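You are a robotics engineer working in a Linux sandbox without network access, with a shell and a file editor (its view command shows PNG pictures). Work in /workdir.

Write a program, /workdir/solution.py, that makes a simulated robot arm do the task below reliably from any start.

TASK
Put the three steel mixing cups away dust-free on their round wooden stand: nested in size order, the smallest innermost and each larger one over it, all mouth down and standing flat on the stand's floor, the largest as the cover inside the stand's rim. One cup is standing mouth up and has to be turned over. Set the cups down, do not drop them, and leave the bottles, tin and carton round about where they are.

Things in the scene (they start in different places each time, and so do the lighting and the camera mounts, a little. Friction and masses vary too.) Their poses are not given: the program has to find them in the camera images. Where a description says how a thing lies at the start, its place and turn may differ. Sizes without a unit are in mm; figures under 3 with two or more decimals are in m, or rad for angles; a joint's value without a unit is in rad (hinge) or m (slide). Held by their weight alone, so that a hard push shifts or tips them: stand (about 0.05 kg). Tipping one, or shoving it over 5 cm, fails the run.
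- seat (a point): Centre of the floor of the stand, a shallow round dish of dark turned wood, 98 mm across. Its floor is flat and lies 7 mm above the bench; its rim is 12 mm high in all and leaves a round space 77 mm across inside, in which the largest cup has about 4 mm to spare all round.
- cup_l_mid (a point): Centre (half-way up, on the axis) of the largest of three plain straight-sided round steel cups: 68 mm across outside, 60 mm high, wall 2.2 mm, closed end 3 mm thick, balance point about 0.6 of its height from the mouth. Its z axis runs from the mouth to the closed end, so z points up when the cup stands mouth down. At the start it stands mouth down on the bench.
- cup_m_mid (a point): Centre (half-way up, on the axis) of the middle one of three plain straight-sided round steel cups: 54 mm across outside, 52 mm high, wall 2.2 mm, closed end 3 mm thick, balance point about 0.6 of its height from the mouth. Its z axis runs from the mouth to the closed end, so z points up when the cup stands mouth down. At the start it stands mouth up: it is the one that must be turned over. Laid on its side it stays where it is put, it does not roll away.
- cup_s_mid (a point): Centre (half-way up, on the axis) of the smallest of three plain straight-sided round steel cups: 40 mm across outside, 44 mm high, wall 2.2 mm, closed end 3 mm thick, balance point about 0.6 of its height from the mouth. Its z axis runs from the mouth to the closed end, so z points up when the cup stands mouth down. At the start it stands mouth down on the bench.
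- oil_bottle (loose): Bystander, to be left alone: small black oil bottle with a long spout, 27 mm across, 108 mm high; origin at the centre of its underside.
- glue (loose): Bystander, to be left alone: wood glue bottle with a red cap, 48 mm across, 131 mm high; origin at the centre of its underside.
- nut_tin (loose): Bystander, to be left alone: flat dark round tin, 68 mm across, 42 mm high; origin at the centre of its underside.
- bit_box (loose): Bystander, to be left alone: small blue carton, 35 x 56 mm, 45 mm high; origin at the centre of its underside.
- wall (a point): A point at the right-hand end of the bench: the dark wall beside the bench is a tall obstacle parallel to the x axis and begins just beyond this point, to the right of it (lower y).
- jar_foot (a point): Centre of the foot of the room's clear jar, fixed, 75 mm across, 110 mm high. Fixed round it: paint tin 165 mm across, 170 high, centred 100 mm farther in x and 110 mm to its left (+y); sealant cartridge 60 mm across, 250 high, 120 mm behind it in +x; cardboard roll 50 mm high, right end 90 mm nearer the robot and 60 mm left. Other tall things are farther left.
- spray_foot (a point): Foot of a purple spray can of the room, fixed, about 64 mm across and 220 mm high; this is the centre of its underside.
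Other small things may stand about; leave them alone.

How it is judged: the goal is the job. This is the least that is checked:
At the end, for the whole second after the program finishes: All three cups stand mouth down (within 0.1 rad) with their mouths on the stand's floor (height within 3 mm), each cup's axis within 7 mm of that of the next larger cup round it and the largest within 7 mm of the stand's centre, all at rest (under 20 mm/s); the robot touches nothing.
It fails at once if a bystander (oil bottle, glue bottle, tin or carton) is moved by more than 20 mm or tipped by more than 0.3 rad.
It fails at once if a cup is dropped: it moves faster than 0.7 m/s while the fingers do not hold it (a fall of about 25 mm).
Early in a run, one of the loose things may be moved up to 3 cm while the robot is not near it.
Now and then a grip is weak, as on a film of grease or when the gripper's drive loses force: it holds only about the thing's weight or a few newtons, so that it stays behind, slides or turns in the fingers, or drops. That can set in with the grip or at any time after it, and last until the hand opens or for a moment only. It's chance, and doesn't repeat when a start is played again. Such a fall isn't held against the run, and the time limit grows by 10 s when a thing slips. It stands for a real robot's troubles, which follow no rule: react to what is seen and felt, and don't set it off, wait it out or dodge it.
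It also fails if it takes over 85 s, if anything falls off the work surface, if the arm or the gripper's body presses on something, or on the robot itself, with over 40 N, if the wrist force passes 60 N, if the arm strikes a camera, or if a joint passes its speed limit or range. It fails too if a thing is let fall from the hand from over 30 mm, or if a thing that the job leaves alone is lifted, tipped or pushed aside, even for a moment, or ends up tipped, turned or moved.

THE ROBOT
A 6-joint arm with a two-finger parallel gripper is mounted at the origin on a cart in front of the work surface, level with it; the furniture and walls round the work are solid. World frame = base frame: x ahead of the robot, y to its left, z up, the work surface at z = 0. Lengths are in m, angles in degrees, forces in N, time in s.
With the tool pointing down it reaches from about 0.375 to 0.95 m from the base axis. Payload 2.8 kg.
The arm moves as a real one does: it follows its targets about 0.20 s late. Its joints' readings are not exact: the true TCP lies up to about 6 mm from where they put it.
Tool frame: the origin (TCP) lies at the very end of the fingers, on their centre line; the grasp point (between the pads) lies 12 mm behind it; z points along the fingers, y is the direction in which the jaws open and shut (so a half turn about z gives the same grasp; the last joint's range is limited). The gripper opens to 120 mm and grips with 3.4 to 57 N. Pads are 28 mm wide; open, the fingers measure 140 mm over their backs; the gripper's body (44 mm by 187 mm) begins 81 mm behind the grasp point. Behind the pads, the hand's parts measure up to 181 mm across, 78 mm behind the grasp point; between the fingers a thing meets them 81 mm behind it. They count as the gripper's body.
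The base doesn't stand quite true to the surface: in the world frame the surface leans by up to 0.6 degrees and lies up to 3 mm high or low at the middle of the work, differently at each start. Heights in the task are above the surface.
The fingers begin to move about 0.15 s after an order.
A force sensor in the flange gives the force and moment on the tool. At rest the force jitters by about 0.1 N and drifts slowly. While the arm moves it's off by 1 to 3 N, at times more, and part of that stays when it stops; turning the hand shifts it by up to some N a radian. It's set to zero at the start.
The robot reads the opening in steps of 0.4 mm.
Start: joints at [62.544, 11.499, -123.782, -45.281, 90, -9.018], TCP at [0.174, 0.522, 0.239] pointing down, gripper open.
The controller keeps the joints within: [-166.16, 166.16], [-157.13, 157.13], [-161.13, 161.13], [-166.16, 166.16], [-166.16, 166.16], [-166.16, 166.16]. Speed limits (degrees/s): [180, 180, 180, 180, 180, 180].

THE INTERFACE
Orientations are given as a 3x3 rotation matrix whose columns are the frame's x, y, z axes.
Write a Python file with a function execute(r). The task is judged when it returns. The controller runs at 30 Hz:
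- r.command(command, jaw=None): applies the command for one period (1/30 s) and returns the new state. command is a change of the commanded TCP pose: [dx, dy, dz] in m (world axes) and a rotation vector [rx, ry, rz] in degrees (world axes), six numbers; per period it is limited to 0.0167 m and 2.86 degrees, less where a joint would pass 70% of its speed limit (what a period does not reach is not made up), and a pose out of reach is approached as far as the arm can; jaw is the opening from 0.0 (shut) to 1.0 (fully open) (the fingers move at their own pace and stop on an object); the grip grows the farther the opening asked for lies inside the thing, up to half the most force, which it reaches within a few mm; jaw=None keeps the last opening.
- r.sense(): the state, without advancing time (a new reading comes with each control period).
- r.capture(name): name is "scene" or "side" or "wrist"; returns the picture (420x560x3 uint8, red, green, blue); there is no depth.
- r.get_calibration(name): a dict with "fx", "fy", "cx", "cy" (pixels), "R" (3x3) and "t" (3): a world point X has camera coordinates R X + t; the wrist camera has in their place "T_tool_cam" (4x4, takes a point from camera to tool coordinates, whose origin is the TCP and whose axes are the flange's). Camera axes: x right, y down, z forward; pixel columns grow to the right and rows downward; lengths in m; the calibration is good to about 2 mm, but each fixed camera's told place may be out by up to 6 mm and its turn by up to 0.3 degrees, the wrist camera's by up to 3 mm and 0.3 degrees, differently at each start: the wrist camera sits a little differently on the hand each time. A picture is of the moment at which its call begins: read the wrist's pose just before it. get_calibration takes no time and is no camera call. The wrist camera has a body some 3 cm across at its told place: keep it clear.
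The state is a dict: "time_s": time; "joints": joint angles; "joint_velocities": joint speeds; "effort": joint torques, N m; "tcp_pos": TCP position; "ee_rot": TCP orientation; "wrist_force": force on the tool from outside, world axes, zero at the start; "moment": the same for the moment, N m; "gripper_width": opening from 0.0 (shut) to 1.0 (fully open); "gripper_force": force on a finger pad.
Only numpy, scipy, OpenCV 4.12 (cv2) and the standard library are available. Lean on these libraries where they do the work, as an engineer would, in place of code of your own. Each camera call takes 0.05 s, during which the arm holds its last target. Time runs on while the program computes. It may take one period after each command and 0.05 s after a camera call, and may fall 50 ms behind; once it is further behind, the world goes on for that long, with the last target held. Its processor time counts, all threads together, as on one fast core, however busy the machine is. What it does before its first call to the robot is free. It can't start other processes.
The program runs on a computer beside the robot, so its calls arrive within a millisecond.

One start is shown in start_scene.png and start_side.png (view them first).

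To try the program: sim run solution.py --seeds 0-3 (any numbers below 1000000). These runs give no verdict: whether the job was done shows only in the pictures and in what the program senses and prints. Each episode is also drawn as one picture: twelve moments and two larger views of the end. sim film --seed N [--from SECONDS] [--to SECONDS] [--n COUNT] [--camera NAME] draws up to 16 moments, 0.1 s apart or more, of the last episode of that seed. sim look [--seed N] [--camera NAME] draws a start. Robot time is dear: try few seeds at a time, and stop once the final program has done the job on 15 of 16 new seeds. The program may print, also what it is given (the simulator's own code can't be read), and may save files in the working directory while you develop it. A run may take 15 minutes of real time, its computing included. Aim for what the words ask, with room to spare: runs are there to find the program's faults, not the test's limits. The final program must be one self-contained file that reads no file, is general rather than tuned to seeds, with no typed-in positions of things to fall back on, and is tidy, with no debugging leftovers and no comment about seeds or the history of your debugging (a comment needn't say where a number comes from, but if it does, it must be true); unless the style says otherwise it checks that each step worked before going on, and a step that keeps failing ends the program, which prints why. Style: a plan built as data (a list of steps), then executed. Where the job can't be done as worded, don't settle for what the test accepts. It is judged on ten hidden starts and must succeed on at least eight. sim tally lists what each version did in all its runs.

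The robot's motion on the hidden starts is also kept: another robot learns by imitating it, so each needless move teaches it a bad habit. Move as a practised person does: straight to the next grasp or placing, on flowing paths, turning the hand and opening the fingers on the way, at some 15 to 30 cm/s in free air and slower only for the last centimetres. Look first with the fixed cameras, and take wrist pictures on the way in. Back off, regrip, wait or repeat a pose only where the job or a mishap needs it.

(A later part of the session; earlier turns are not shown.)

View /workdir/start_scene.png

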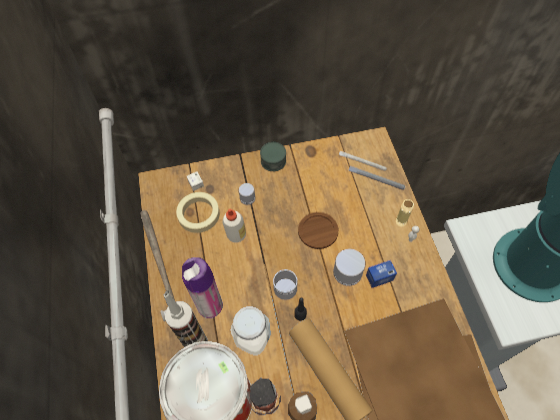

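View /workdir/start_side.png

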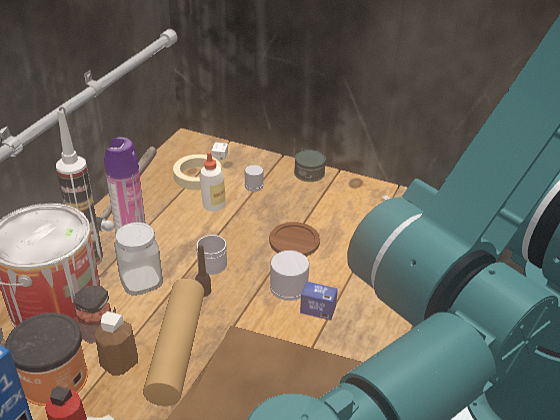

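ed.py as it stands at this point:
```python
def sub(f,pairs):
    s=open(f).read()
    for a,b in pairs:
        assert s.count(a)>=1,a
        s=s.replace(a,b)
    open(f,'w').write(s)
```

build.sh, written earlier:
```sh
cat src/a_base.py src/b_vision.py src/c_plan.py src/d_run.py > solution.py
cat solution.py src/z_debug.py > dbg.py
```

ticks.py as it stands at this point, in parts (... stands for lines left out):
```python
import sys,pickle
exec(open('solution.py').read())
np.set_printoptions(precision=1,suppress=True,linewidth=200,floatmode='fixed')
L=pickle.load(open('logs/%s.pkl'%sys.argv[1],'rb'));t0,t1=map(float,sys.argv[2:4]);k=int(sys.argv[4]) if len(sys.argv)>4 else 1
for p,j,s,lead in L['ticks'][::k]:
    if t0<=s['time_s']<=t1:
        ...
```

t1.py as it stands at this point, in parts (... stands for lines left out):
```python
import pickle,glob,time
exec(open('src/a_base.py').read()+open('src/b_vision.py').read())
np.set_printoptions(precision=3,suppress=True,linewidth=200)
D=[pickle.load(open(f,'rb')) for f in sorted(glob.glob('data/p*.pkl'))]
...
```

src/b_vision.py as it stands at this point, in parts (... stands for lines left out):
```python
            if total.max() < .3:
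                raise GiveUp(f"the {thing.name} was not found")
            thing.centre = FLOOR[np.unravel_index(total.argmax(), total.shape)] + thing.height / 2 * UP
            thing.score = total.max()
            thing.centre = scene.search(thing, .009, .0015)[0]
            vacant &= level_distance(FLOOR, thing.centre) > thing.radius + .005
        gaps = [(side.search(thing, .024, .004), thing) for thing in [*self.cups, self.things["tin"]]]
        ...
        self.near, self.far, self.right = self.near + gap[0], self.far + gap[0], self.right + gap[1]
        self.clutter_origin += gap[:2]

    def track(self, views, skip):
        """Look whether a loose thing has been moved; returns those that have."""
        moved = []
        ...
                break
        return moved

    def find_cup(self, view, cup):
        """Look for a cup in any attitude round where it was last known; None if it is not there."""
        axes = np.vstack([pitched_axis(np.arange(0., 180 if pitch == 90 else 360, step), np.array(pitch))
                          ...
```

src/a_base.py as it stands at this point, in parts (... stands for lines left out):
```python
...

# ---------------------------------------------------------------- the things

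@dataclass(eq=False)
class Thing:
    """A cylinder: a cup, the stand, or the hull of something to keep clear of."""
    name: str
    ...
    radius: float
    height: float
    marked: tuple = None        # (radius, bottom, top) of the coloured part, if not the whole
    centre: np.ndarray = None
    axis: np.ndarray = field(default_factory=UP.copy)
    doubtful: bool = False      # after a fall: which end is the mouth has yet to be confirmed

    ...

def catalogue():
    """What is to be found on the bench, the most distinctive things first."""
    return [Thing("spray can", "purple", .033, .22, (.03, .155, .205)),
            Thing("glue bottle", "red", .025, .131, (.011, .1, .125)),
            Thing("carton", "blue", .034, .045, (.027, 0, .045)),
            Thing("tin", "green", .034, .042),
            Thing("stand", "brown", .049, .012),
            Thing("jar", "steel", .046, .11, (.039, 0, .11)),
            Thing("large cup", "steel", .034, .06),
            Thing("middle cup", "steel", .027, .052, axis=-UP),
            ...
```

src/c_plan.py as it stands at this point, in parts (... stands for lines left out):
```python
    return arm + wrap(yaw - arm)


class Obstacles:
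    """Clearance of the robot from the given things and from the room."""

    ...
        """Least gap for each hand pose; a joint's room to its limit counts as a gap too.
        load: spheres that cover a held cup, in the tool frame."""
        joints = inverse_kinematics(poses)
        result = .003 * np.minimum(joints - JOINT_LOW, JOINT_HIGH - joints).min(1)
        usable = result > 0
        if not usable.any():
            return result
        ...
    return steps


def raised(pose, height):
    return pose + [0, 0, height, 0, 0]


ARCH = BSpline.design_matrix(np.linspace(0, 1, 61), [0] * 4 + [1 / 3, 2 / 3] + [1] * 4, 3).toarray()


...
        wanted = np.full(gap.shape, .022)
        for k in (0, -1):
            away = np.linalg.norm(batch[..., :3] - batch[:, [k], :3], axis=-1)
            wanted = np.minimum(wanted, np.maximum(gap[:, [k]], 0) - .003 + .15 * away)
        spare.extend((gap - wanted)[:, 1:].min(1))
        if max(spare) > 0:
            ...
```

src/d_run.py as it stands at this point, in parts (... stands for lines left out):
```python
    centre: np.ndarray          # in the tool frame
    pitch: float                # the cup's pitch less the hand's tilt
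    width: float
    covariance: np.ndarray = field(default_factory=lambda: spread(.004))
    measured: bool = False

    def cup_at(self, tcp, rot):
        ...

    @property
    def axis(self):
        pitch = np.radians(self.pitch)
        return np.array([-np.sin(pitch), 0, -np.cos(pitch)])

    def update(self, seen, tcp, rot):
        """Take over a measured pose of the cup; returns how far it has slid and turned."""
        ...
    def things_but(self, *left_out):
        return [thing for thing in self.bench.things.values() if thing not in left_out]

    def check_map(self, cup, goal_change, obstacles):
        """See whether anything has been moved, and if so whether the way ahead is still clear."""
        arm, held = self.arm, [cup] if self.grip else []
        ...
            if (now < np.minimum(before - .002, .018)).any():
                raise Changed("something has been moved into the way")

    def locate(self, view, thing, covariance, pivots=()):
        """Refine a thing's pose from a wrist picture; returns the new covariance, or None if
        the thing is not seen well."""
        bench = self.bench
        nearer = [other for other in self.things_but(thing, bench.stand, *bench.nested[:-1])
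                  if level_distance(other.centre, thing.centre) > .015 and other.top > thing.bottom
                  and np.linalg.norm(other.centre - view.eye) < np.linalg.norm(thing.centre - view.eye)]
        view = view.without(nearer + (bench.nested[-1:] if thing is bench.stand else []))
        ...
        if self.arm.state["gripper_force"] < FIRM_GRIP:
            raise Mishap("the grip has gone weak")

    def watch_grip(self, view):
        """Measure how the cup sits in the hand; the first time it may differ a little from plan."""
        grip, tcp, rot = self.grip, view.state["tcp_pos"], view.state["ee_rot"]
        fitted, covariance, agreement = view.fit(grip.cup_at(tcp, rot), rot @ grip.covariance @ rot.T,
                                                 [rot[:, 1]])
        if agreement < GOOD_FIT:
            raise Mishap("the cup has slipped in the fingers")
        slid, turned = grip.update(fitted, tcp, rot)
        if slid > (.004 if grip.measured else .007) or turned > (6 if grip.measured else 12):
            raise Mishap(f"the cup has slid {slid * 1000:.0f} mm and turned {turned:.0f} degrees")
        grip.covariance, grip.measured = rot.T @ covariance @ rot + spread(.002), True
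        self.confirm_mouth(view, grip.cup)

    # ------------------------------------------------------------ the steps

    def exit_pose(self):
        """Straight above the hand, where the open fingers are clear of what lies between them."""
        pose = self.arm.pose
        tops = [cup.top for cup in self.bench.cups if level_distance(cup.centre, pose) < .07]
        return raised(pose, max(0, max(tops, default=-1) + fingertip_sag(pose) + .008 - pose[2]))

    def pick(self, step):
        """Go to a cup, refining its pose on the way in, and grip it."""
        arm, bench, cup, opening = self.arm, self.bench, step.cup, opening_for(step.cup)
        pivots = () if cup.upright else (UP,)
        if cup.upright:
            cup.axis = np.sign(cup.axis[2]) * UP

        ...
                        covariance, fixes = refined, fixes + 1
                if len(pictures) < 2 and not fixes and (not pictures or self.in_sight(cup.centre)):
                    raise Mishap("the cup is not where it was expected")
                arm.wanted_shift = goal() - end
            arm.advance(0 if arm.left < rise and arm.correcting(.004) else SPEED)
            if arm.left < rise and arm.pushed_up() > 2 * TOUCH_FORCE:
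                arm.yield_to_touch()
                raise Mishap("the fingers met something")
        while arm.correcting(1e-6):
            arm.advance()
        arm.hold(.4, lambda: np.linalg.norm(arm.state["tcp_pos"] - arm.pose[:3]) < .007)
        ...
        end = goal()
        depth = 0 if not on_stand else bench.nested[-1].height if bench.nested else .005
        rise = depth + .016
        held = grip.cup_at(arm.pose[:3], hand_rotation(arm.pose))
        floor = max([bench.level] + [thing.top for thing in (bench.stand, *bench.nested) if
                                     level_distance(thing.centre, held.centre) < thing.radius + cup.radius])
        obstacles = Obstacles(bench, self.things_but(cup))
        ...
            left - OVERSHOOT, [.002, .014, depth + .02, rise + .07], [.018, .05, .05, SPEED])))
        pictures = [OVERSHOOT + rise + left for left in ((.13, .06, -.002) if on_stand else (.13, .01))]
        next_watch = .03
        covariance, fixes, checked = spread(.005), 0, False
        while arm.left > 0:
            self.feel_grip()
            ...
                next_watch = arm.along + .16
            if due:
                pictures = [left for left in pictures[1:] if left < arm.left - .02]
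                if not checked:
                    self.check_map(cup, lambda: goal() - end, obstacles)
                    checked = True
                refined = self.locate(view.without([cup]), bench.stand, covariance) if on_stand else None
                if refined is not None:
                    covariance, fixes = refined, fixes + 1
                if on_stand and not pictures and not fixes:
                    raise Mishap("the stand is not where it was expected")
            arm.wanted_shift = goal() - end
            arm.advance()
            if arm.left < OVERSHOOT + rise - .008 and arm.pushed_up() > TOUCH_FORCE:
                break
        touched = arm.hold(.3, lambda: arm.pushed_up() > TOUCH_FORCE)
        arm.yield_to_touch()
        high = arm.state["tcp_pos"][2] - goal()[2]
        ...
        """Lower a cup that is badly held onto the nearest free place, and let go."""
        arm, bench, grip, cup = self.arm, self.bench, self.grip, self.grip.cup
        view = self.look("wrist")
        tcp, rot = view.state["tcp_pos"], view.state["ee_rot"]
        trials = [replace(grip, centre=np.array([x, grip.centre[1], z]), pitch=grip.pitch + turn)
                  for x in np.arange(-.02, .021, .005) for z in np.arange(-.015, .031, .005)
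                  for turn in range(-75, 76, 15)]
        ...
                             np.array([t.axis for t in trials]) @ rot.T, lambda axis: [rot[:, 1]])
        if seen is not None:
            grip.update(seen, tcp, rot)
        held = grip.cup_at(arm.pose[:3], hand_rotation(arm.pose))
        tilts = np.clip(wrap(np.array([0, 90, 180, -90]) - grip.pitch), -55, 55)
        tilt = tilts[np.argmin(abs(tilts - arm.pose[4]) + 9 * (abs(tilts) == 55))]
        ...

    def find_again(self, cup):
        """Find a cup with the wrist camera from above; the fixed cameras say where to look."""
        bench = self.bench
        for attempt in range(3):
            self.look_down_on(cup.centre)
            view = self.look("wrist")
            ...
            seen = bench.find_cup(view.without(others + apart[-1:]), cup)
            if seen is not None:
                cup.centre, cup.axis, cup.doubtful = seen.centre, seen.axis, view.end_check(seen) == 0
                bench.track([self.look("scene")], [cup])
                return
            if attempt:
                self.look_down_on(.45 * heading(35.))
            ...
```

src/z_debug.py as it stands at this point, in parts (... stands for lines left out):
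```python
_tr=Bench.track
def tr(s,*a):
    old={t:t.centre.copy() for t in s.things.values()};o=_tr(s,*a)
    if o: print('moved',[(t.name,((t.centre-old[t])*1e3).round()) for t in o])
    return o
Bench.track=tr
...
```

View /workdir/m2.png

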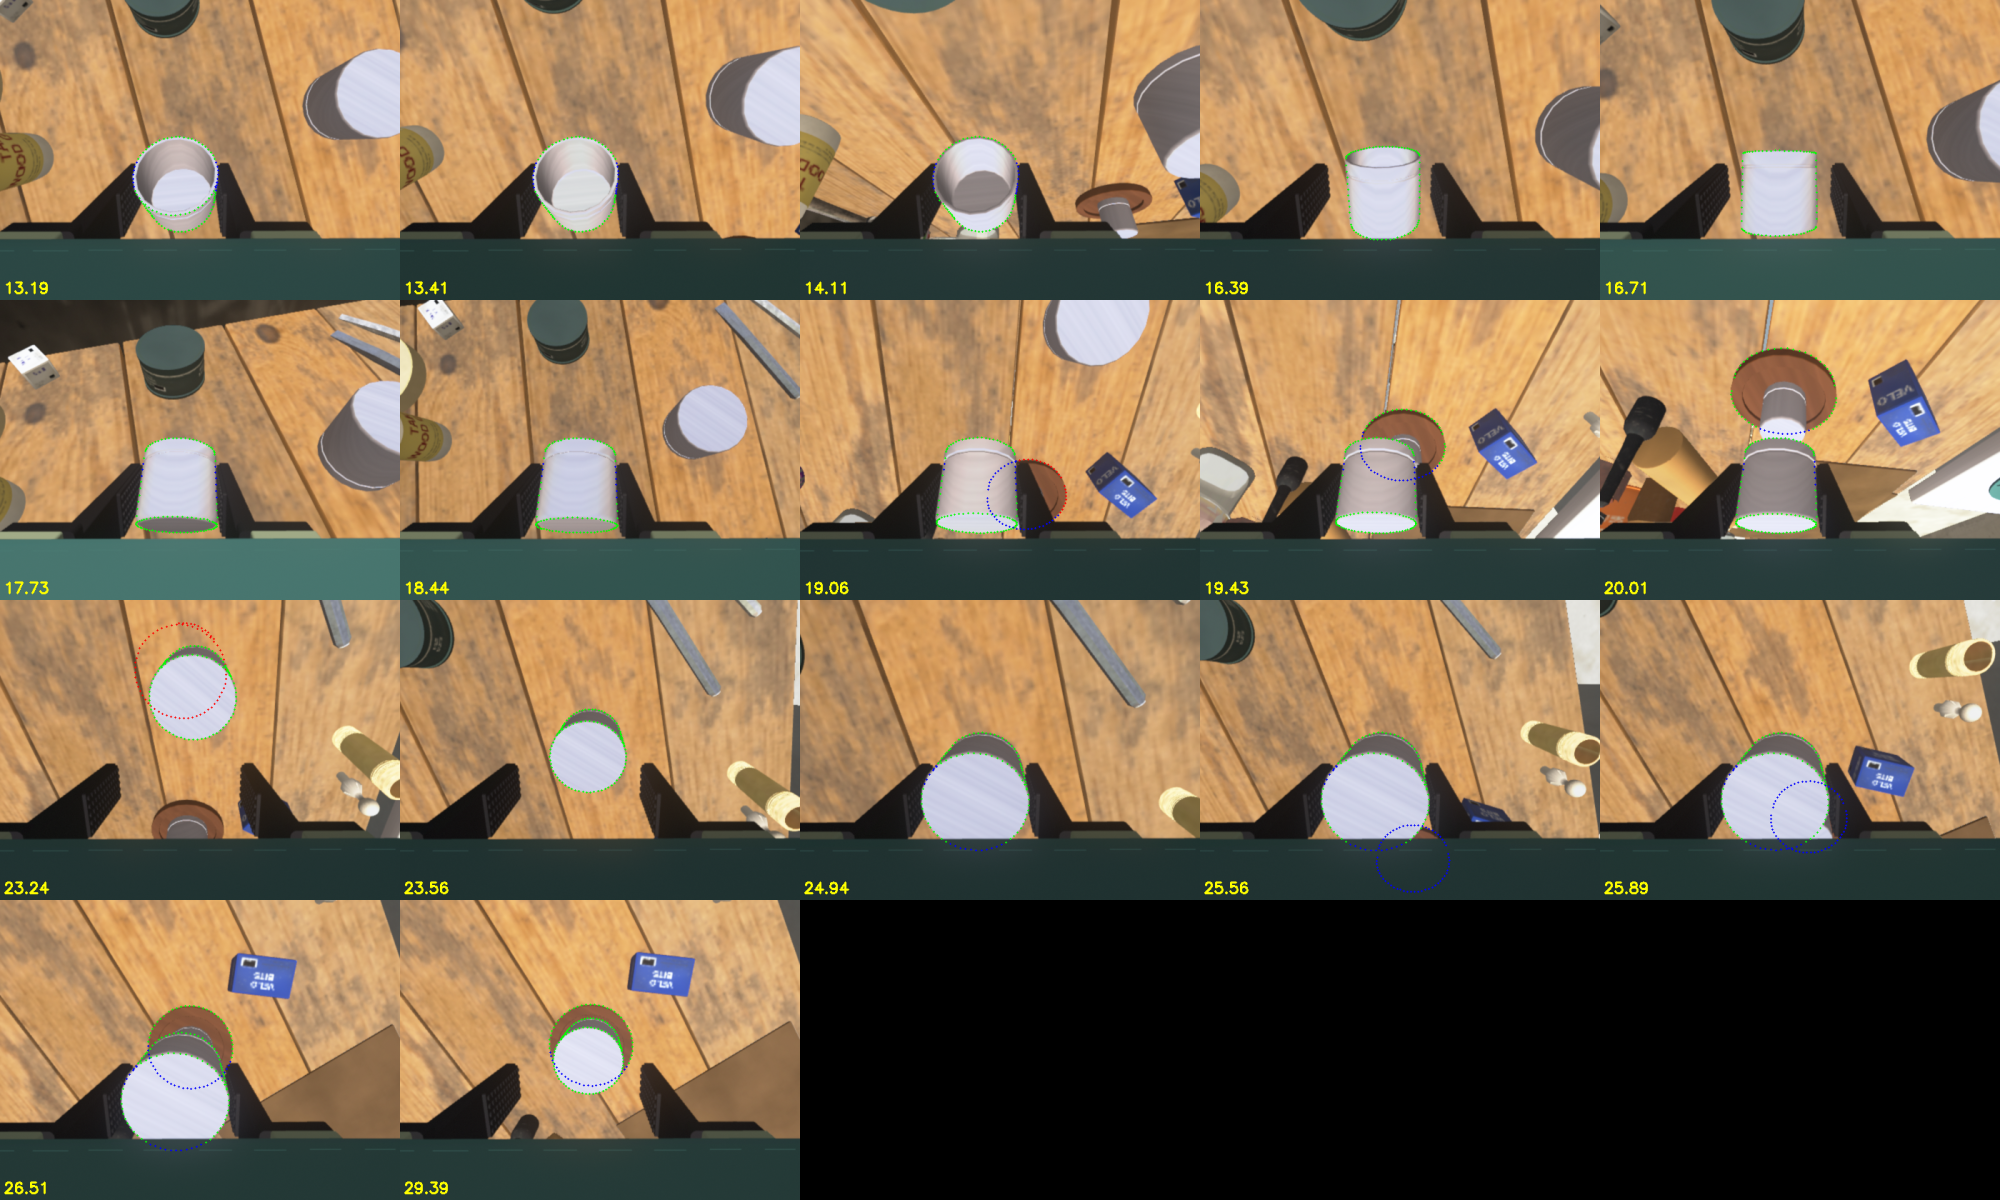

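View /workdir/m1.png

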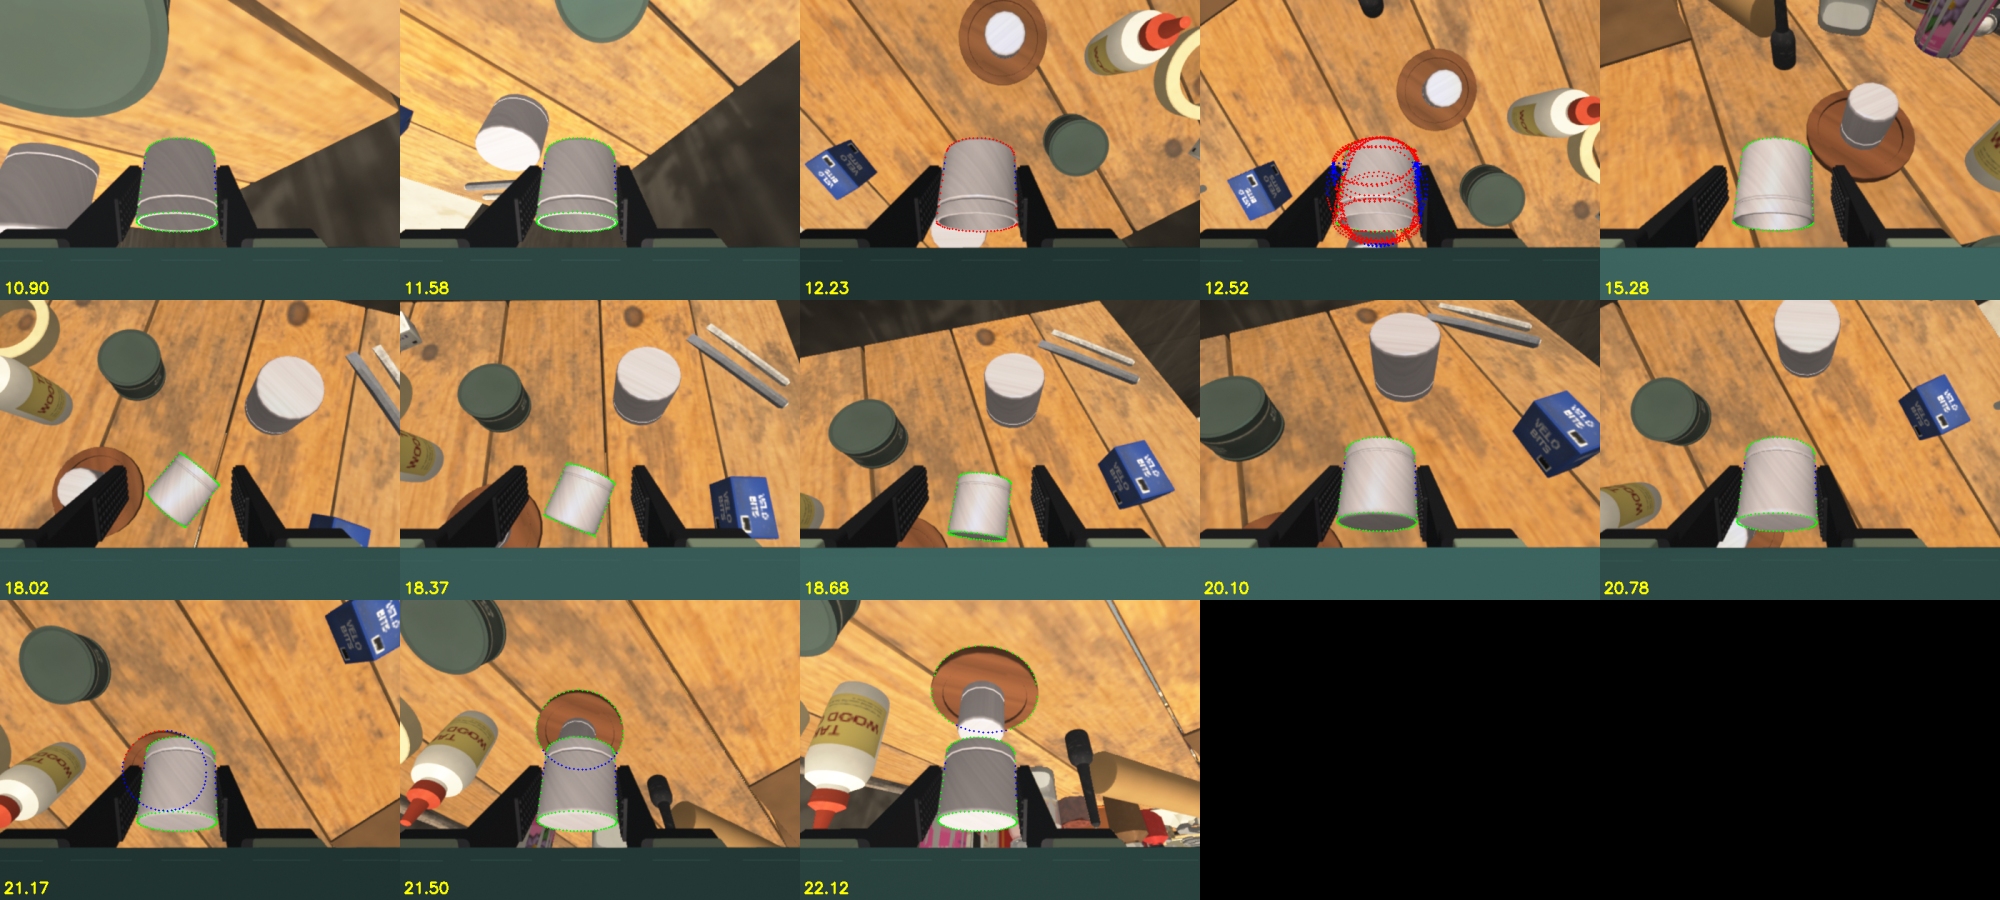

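```bash
cd /workdir; cat > sc.py <<'E'
import sys,pickle
exec(open('solution.py').read())
L=pickle.load(open('logs/%s.pkl'%sys.argv[1],'rb'));ims=[]
b=Bench(View(*L['pics'][0]),View(*L['pics'][1]))
for p in L['pics']:
    if p[0]!='scene':continue
    v=View(*p);im=p[1][...,::-1].copy();im[v.free==0]//=2;im=cv2.resize(im,None,fx=1.5,fy=1.5)
    for x in b.things.values():
        o=v.project(v.outline(x.centre[None],x.axis[None],x.radius,x.height)[0])
        cv2.polylines(im,[cv2.convexHull(((o+.17)*1.5*16).astype('i4'))],True,(0,255,0),1,16,4)
    im=im[130:550,215:695].copy();cv2.putText(im,'%.2f'%p[3]['time_s'],(5,410),0,.7,(0,255,255),2);ims.append(im)
ims+=[ims[0]*0]*(-len(ims)%4);cv2.imwrite('m1.png',np.vstack([np.hstack(ims[i:i+4]) for i in range(0,len(ims),4)]))
E
python3 sc.py 1229
```

View /workdir/m1.png

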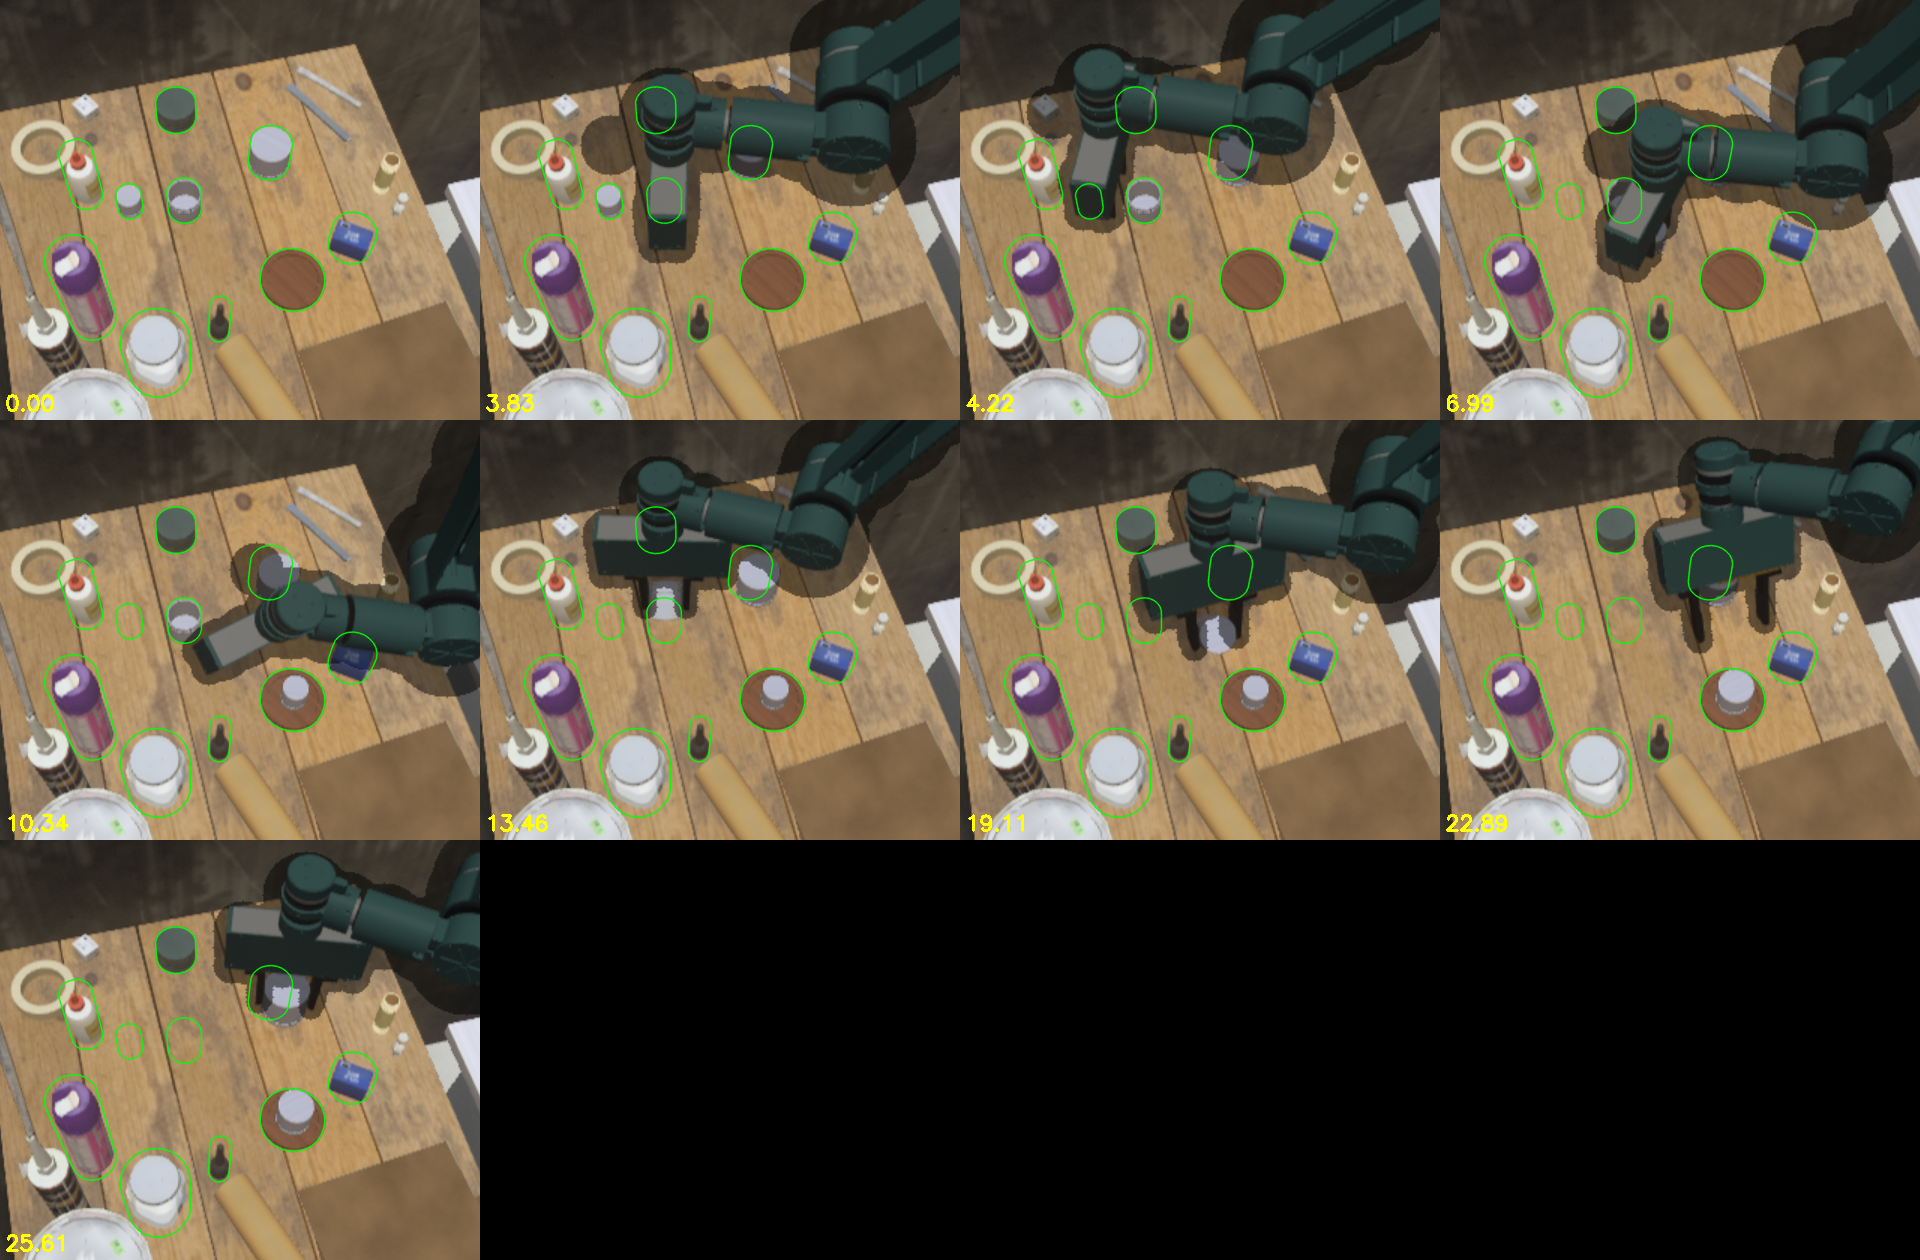

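```bash
cd /workdir; python3 - <<'E'
from ed import sub
s=open('src/b_vision.py').read()
i,j=s.index("    def track("),s.index("    def find_cup(")
s=s[:i]+'''    def loose_things(self):
        """What may have been moved by someone else."""
        settled = [self.stand, *self.nested] if self.nested else []
        return [thing for thing in self.things.values() if not thing.fixed and thing not in settled]

    def track(self, view, things):
        """Check the places of some things in one view.  Returns those that the view does not
        show and whether any of the rest has been moved."""
        unseen, moved = [], False
        for thing in things:
            clear = view.without([other for other in self.things.values()
                                  if other is not thing and other is not self.stand])
            (score,), (seen,) = clear.match(thing, thing.centre[None])
            if seen < .55:
                unseen.append(thing)
            elif score < .8:
                centre, better, seen = clear.search(thing, .04, .004)
                least = .005 if view.name == "scene" and thing.colour not in ("steel", "brown") else .01
                if better < .45 or seen < .5:
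                    unseen.append(thing)
                elif better > score + .15 and level_distance(centre, thing.centre) > least:
                    thing.centre, moved = centre, True
        return unseen, moved

'''+s[j:]
s=s.replace("            thing.score = total.max()\n","")
open('src/b_vision.py','w').write(s)
sub('src/a_base.py',[("    centre: np.ndarray = None\n","    fixed: bool = False\n    centre: np.ndarray = None\n"),("(.03, .155, .205))","(.03, .155, .205), fixed=True)"),("(.039, 0, .11))","(.039, 0, .11), fixed=True)")])
sub('src/c_plan.py',[
("        result = .003 * np.minimum(joints - JOINT_LOW, JOINT_HIGH - joints).min(1)\n","        result = joint_room(joints)\n"),
("class Obstacles:",'''def joint_room(joints):
    """How far the joints are from their limits, scaled to compare with a gap in metres."""
    return .003 * np.minimum(joints - JOINT_LOW, JOINT_HIGH - joints).min(-1)


def raised(pose, height):
    return pose + [0, 0, height, 0, 0]


class Obstacles:'''),
('''def raised(pose, height):
    return pose + [0, 0, height, 0, 0]


ARCH''','ARCH'),
("    if swing:\n","    gap = np.minimum(gap, joint_room(inverse_kinematics(raised(poses, .08))))\n    if swing:\n"),
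("np.maximum(gap[:, [k]], 0) - .003","gap[:, [k]] - .003"),
])
s=open('src/d_run.py').read()
i,j=s.index("    def check_map("),s.index("    def locate(")
s=s[:i]+'''    def track(self, things):
        """Check the places of things, in the side view those that the arm hides from above."""
        moved = False
        for name in ("scene", "side"):
            if things:
                things, any_moved = self.bench.track(self.look(name), things)
                moved |= any_moved
        self.outdated |= moved
        return moved

    def check_map(self, cup, goal_change, obstacles):
        """See whether anything has been moved, and if so whether the way ahead is still clear."""
        path = self.arm.path
        if self.track([thing for thing in self.bench.loose_things() if not (self.grip and thing is cup)]):
            ahead = path.poses[np.searchsorted(path.along, self.arm.along) - 1::4]
            before = obstacles.clearance(ahead, opening_for(cup))
            now = Obstacles(self.bench, self.things_but(cup)).clearance(ahead + goal_change(), opening_for(cup))
            if (now < np.minimum(before - .002, .018)).any():
                raise Changed("something has been moved into the way")

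'''+s[j:]
i,j=s.index("    def watch_grip("),s.index("    # ------------------------------------------------------------ the steps")
s=s[:i]+'''    def watch_grip(self, view):
        """Measure how the cup sits in the hand; the first time it may differ a little from plan."""
        grip, tcp, rot = self.grip, view.state["tcp_pos"], view.state["ee_rot"]
        fitted, _, agreement = view.fit(grip.cup_at(tcp, rot), spread(.004), [rot[:, 1]])
        if agreement < GOOD_FIT:
            fitted = self.search_hand(view)
        if fitted is None:
            if agreement < .4:
                raise Mishap("the cup is not seen between the fingers")
            fitted = grip.cup_at(tcp, rot)      # a confusing background: keep what was known
        slid, turned = grip.update(fitted, tcp, rot)
        if slid > (.005 if grip.measured else .008) or turned > (7 if grip.measured else 12):
            raise Mishap(f"the cup has slid {slid * 1000:.0f} mm and turned {turned:.0f} degrees")
        grip.measured = True
        self.confirm_mouth(view, grip.cup)

    def search_hand(self, view):
        """The held cup's pose, however it may have slid or turned; None if it is not made out."""
        grip, tcp, rot = self.grip, view.state["tcp_pos"], view.state["ee_rot"]
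        x, z, turn = (values.ravel() for values in np.meshgrid(
            np.arange(-.02, .021, .005), np.arange(-.015, .031, .005), np.arange(-75, 76, 15)))
        centres = np.c_[x, np.full(len(x), grip.centre[1]), z]
        return view.best_fit(grip.cup, tcp + centres @ rot.T, axis_in_hand(grip.pitch + turn) @ rot.T,
                             lambda axis: [rot[:, 1]])

'''+s[j:]
i,j=s.index("        tcp, rot = view.state[\"tcp_pos\"], view.state[\"ee_rot\"]\n        trials"),s.index("        held = grip.cup_at(arm.pose[:3], hand_rotation(arm.pose))\n        tilts")
s=s[:i]+'''        seen = self.search_hand(view)
        if seen is not None:
            grip.update(seen, view.state["tcp_pos"], view.state["ee_rot"])
'''+s[j:]
open('src/d_run.py','w').write(s)
sub('src/d_run.py',[
("    covariance: np.ndarray = field(default_factory=lambda: spread(.004))\n",""),
("""        pitch = np.radians(self.pitch)
        return np.array([-np.sin(pitch), 0, -np.cos(pitch)])
""","        return axis_in_hand(self.pitch)\n"),
("@dataclass\nclass Grip:",'''def axis_in_hand(pitch):
    """A cup's axis in the tool frame, for its pitch relative to the hand."""
    return pitched_axis(0., pitch) * [1, 1, -1]


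@dataclass
class Grip:'''),
("""                bench.track([self.look("scene")], [cup])
""","""                self.track([thing for thing in bench.loose_things() if thing is not cup])
"""),
("""        bench = self.bench
        for attempt in range(3):""","""        bench = self.bench
        cup.centre[2], cup.axis = bench.level + cup.height / 2, UP
        for attempt in range(3):"""),
("""            arm.wanted_shift = goal() - end
            arm.advance()
""","""            arm.wanted_shift = goal() - end
            entering = on_stand and OVERSHOOT + depth + .002 < arm.left < OVERSHOOT + depth + .008
            waiting = entering and patience > 0 and level_distance(arm.state["tcp_pos"], goal()) > .002
            patience -= waiting * DT
            arm.advance(0 if waiting else SPEED)
"""),
("covariance, fixes, checked = spread(.005), 0, False","covariance, fixes, checked, patience = spread(.005), 0, False, .7"),
("""                if not checked:
                    self.check_map(cup, lambda: goal() - end, obstacles)
                    checked = True
                refined = self.locate(view.without([cup]), bench.stand, covariance) if on_stand else None
                if refined is not None:
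                    covariance, fixes = refined, fixes + 1
""","""                refined = self.locate(view.without([cup]), bench.stand, covariance) if on_stand else None
                if refined is not None:
                    covariance, fixes = refined, fixes + 1
                if not checked:
                    self.check_map(cup, lambda: goal() - end, obstacles)
                    checked = True
"""),
])
sub('src/z_debug.py',[("""    if o: print('moved',[(t.name,((t.centre-old[t])*1e3).round()) for t in o])""","""    print('moved' if o[1] else '#  track',a[0].name,[(t.name,((t.centre-old[t])*1e3).round()) for t in old if (t.centre!=old[t]).any()],'unseen',[t.name for t in o[0]])""")])
E
sh build.sh; python3 t3.py 100 1 | grep -E "FAIL|room"; mv logs/* old/; sim run dbg.py --seeds 5-12 | grep -v drawn; grep track logs/*.txt | head -60
```

```text
19 there is no room to bring the small cup to the stand
38 there is no room to bring the small cup to the stand
51 there is no room to bring the small cup to the stand
seed 5: ran (31.27 s, 0.85 s of it while the program computed)
  peaks (forces smoothed over 0.04 s; joint_speed as a share of its limit): {'wrist_N': 24.36, 'joint_speed': 0.51}
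  printed:
    0.05 plan piS(15,0) plS(29,0) piM(45,45) plM(-105,-45) piM(-105,30) plM(-135,-60) piL(-135,0) plL(-135,0) leL(0,0)
    3.02 moved scene [('stand', array([ 18., -14.,   0.]))] unseen ['carton', 'large cup']
    4.88 plan plS(30,0) piM(45,45) plM(30,-45) piM(30,45) plM(-135,-45) piL(-135,0) plL(-135,0) leL(0,0)
    8.17 high -0.0003840024678385817 [ 0.0002 -0.0005 -0.0004  0.0003  0.0406]
    14.45 high -0.0044197191935047425 [ 0.0001  0.0001 -0.0044  0.14   -0.091 ]
    22.03 high 0.0016262221482665831 [ 0.0008 -0.0002  0.0016 -0.0409 -0.1762]
    28.88 high 0.0012490805028034895 [ 0.0006 -0.0003  0.0012  0.0252 -0.0109]
    29.92 final [True, True] [ 0.0013 -0.0007  0.031 ]
    log 7301
seed 6: ran (29.91 s, 0.64 s of it while the program computed)
  peaks (forces smoothed over 0.04 s; joint_speed as a share of its limit): {'wrist_N': 13.6, 'joint_speed': 0.42}
  printed:
    0.05 plan piS(-105,0) plS(-120,0) piM(-120,45) plM(-120,-45) piM(-120,45) plM(-135,-45) piL(-135,-15) plL(-135,-15) leL(0,0)
    4.02 moved side [('carton', array([ 8., 18.,  0.]))] unseen []
    4.38 moved scene [('large cup', array([-17., -11.,   0.]))] unseen ['carton', 'middle cup', 'small cup']
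    5.78 plan plS(-120,0) piM(-135,45) plM(-150,-45) piM(-150,45) plM(-135,-45) piL(-150,0) plL(-150,0) leL(0,0)
    8.49 high -0.0017524208882261534 [ 0.0008 -0.0001 -0.0018  0.0138  0.0052]
    9.56 moved scene [('carton', array([  1., -15.,   0.]))] unseen ['tin']
    11.44 plan plM(-150,-45) piM(-150,45) plM(-135,-45) piL(-150,0) plL(-150,0) leL(0,0)
    14.43 high -0.0006951178766375042 [ 0.0007 -0.0001 -0.0007 -0.0548 -0.2039]
    20.74 high 0.0024236703515383567 [ 0.0012 -0.0001  0.0024 -0.0487 -0.2846]
    24.79 moved scene [('carton', array([-8., -4.,  0.]))] unseen []
    27.44 high 0.0009247161963075942 [ 0.0007  0.0002  0.0009  0.0103 -0.1004]
    27.68 plan leL(0,0)
    28.48 final [True, True] [ 0.0011 -0.0005  0.0321]
    log 9706
seed 7: ran (34.43 s, 0.61 s of it while the program computed)
  peaks (forces smoothed over 0.04 s; joint_speed as a share of its limit): {'wrist_N': 22.08, 'joint_speed': 0.41}
  printed:
    0.05 plan piS(75,0) plS(89,0) piM(105,-30) plM(45,60) piM(45,-45) plM(44,45) piL(45,0) plL(44,0) leL(0,0)
    4.38 moved side [('small cup', array([24., 10.,  0.]))] unseen []
    4.38 pick the small cup: something has been moved into the way
    4.66 plan piS(44,0) plS(59,0) piM(105,-30) plM(45,60) piM(45,-45) plM(44,45) piL(45,0) plL(44,0) leL(0,0)
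    9.53 high -0.0015524825108434274 [ 0.0001 -0.0002 -0.0016  0.0035 -0.0431]
    16.80 high -0.005399069669328439 [ 0.0003 -0.0002 -0.0054 -0.1161  0.1033]
    19.37 place the middle cup on the stand: the grip has gone weak
    20.88 plan piM(45,-45) plM(44,45) piL(45,0) plL(45,0) leL(0,0)
    25.52 high 0.0010753228529124387 [ 0.0006  0.      0.0011 -0.0515  0.1999]
    31.95 high -0.0010130870009302378 [ 0.0001 -0.0003 -0.001   0.0173 -0.0143]
    33.02 final [True, True] [ 0.0012 -0.0011  0.0305]
    log 5863
seed 8: ran (31.42 s, 0.96 s of it while the program computed)
  peaks (forces smoothed over 0.04 s; joint_speed as a share of its limit): {'wrist_N': 28.49, 'joint_speed': 0.55}
  printed:
    0.05 plan piS(14,0) plS(-45,0) piM(30,45) plM(-90,-45) piM(-90,45) plM(-45,-45) piL(-60,0) plL(-45,0) leL(0,0)
    2.92 moved scene [('carton', array([-4., 20.,  0.])), ('large cup', array([16.,  4.,  0.]))] unseen []
    4.78 plan plS(-29,0) piM(30,45) plM(-90,-45) piM(-90,45) plM(-44,-45) piL(-59,0) plL(-59,0) leL(0,0)
    8.53 high -0.001713148597619802 [ 0.0003 -0.0005 -0.0017 -0.0212  0.1409]
    15.82 high 5.8984190480636245e-05 [ 0.0004  0.0004  0.0001 -0.1876 -0.1074]
    19.77 moved scene [('carton', array([  6., -22.,   0.]))] unseen ['tin']
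    22.27 high 0.0017514251288874398 [ 0.0004 -0.0003  0.0018 -0.0127  0.05  ]
    22.51 plan piL(-59,0) plL(-45,0) leL(0,0)
    28.89 high 0.00013603910892454746 [ 0.0006 -0.0007  0.0001  0.0021  0.222 ]
    29.96 final [True, True] [ 0.0007 -0.0023  0.031 ]
    log 8493
seed 9: ran (34.57 s, 0.52 s of it while the program computed)
  peaks (forces smoothed over 0.04 s; joint_speed as a share of its limit): {'wrist_N': 22.83, 'joint_speed': 0.41}
  printed:
    0.05 plan piS(75,0) plS(60,0) piM(60,-45) plM(44,45) piM(44,-45) plM(60,45) piL(75,0) plL(60,0) leL(0,0)
    3.17 moved side [('stand', array([-16.,  16.,   0.]))] unseen ['carton', 'middle cup', 'small cup']
    4.96 plan plS(45,0) piM(60,-45) plM(59,45) piM(59,-45) plM(60,45) piL(75,0) plL(45,0) leL(0,0)
    7.57 high -0.0010894433513602177 [ 0.0006  0.0002 -0.0011  0.0108  0.0924]
    13.68 high -0.0004987356693627772 [ 0.0009  0.0001 -0.0005 -0.1299  0.2101]
    19.95 high 0.0008392023519441134 [ 0.0008  0.0003  0.0008 -0.0536  0.241 ]
    23.38 place the large cup on the stand: the grip has gone weak
    25.73 plan piL(75,0) plL(44,0) leL(0,0)
    26.53 place the large cup on the stand: the grip has gone weak
    27.95 plan piL(74,0) plL(44,0) leL(0,0)
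    32.15 high 0.001961602770394248 [ 0.0008 -0.0001  0.002   0.0135  0.0995]
    33.22 final [True, True] [0.0015 0.0002 0.0318]
    log 0424
seed 10: ran (38.14 s, 1.27 s of it while the program computed)
  peaks (forces smoothed over 0.04 s; joint_speed as a share of its limit): {'wrist_N': 13.22, 'joint_speed': 0.41}
  printed:
    0.05 plan piS(74,0) plS(75,0) piM(89,-45) plM(15,45) piM(15,-45) plM(29,45) piM(44,0) plM(45,0) piL(-14,0) plL(60,0) leL(0,0)
    4.57 moved side [('small cup', array([-16.,  14.,   0.]))] unseen []
    5.92 plan plS(75,0) piM(90,-45) plM(30,45) piM(30,-30) plM(30,60) piM(45,0) plM(44,0) piL(-14,0) plL(59,0) leL(0,0)
    9.95 high -0.002308729820209153 [ 0.0007 -0.0001 -0.0023 -0.0026 -0.0421]
    17.03 high -0.004068049662844811 [ 0.0008 -0.0002 -0.0041 -0.004   0.213 ]
    22.08 high -0.0008890365703162761 [ 0.0008 -0.0002 -0.0009 -0.1068  0.3281]
    28.07 high 0.000428052368269035 [ 0.0009 -0.0001  0.0004  0.013   0.0992]
    35.70 high 0.0013078283523357097 [ 0.0007 -0.      0.0013  0.0385  0.0564]
    36.73 final [True, True] [ 0.0023 -0.0005  0.0309]
    log 8343
seed 11: ran (32.5 s, 1.28 s of it while the program computed)
  peaks (forces smoothed over 0.04 s; joint_speed as a share of its limit): {'wrist_N': 21.53, 'joint_speed': 0.48}
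  printed:
    0.05 plan piS(74,0) plS(45,0) piM(45,45) plM(60,-45) piM(60,45) plM(45,-45) piL(29,0) plL(30,0) leL(0,0)
    4.36 moved scene [('large cup', array([  5., -21.,   0.]))] unseen ['small cup']
    6.12 plan plS(60,0) piM(60,45) plM(59,-45) piM(59,45) plM(45,-45) piL(30,0) plL(30,0) leL(0,0)
    7.16 moved scene [('stand', array([  4., -10.,   0.]))] unseen []
    9.21 high 0.0002770009888430139 [ 0.0002  0.0002  0.0003  0.0097 -0.0246]
    9.44 plan piM(60,45) plM(30,-45) piM(30,45) plM(0,-45) piL(15,0) plL(29,0) leL(0,0)
    16.90 high -0.0009283578864625053 [ 0.0002 -0.0001 -0.0009  0.0786 -0.0533]
    23.20 high 0.002693144057419994 [ 0.0006 -0.0002  0.0027  0.0451  0.0417]
    30.08 high -0.0031125072051251604 [ 0.0003 -0.     -0.0031 -0.0054  0.0356]
    31.15 final [True, True] [ 0.0005 -0.001   0.0308]
    log 2087
seed 12: ran (30.57 s, 0.46 s of it while the program computed)
  peaks (forces smoothed over 0.04 s; joint_speed as a share of its limit): {'wrist_N': 20.97, 'joint_speed': 0.46}
  printed:
    0.05 plan piS(44,30) plS(45,30) piM(44,45) plM(74,-45) piM(74,45) plM(0,-45) piL(60,0) plL(90,0) leL(0,0)
    8.51 high -0.00014125818852432637 [ 0.0005  0.0002 -0.0001 -0.0274  0.1442]
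    14.44 high -0.001729984029080256 [ 0.0006 -0.0006 -0.0017  0.0367 -0.233 ]
    20.93 high 0.002620188499422065 [ 0.0007 -0.0001  0.0026  0.0062  0.0628]
    28.12 high 0.0008113867833707614 [ 0.0002 -0.0006  0.0008 -0.008  -0.1927]
    29.16 final [True, True] [ 0.001  -0.0008  0.0314]
    log 5535
8 run
logs/0424.txt:3.12 #  track scene [] unseen ['carton', 'stand', 'middle cup', 'small cup']
logs/0424.txt:3.52 #  track scene [] unseen ['middle cup', 'small cup']
logs/0424.txt:3.58 #  track side [] unseen ['middle cup']
logs/0424.txt:5.70 #  track scene [] unseen ['middle cup']
logs/0424.txt:5.75 #  track side [] unseen ['middle cup']
logs/0424.txt:8.77 #  track scene [] unseen ['carton', 'middle cup']
logs/0424.txt:8.82 #  track side [] unseen ['carton', 'middle cup']
logs/0424.txt:11.97 #  track scene [] unseen ['tin']
logs/0424.txt:12.02 #  track side [] unseen ['tin']
logs/0424.txt:17.43 #  track scene [] unseen []
logs/0424.txt:21.18 #  track scene [] unseen []
logs/0424.txt:29.48 #  track scene [] unseen ['glue bottle', 'tin']
logs/0424.txt:29.53 #  track side [] unseen ['glue bottle', 'tin']
logs/2087.txt:4.41 #  track side [] unseen ['small cup']
logs/2087.txt:4.76 #  track scene [] unseen ['small cup']
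logs/2087.txt:4.81 #  track side [] unseen []
logs/2087.txt:10.97 #  track scene [] unseen []
logs/2087.txt:15.23 #  track scene [] unseen []
logs/2087.txt:20.72 #  track scene [] unseen []
logs/2087.txt:24.33 #  track scene [] unseen []
logs/2087.txt:27.00 #  track scene [] unseen []
logs/5535.txt:3.20 #  track scene [] unseen ['carton', 'stand', 'large cup', 'middle cup', 'oil bottle']
logs/5535.txt:3.31 #  track side [] unseen ['stand']
logs/5535.txt:3.71 #  track scene [] unseen ['tin', 'stand', 'middle cup']
logs/5535.txt:3.76 #  track side [] unseen ['tin', 'stand']
logs/5535.txt:6.24 #  track scene [] unseen ['tin', 'stand']
logs/5535.txt:6.29 #  track side [] unseen ['tin', 'stand']
logs/5535.txt:9.38 #  track scene [] unseen []
logs/5535.txt:12.66 #  track scene [] unseen ['tin']
logs/5535.txt:12.71 #  track side [] unseen ['tin']
logs/5535.txt:18.49 #  track scene [] unseen ['tin']
logs/5535.txt:18.54 #  track side [] unseen ['tin']
logs/5535.txt:22.43 #  track scene [] unseen ['tin']
logs/5535.txt:22.48 #  track side [] unseen ['tin']
logs/5535.txt:25.31 #  track scene [] unseen []
logs/5863.txt:3.92 #  track scene [] unseen ['tin', 'small cup']
logs/5863.txt:3.98 #  track side [] unseen ['tin', 'small cup']
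logs/5863.txt:4.33 #  track scene [] unseen ['small cup']
logs/5863.txt:4.96 #  track scene [] unseen []
logs/5863.txt:5.46 #  track scene [] unseen ['carton']
logs/5863.txt:5.51 #  track side [] unseen ['carton']
logs/5863.txt:7.62 #  track scene [] unseen ['carton']
logs/5863.txt:7.67 #  track side [] unseen ['carton']
logs/5863.txt:10.89 #  track scene [] unseen ['carton']
logs/5863.txt:10.94 #  track side [] unseen ['carton']
logs/5863.txt:14.84 #  track scene [] unseen []
logs/5863.txt:22.97 #  track scene [] unseen []
logs/5863.txt:26.62 #  track scene [] unseen []
logs/5863.txt:29.08 #  track scene [] unseen ['carton']
logs/5863.txt:29.13 #  track side [] unseen ['carton']
logs/7301.txt:3.08 #  track side [] unseen []
logs/7301.txt:3.51 #  track scene [] unseen ['carton', 'large cup']
logs/7301.txt:3.56 #  track side [] unseen []
logs/7301.txt:6.33 #  track scene [] unseen ['carton', 'tin', 'stand']
logs/7301.txt:6.38 #  track side [] unseen ['tin', 'stand']
logs/7301.txt:9.17 #  track scene [] unseen ['tin']
logs/7301.txt:9.22 #  track side [] unseen []
logs/7301.txt:12.57 #  track scene [] unseen ['tin']
logs/7301.txt:12.62 #  track side [] unseen ['tin']
logs/7301.txt:19.47 #  track scene [] unseen ['tin']
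```

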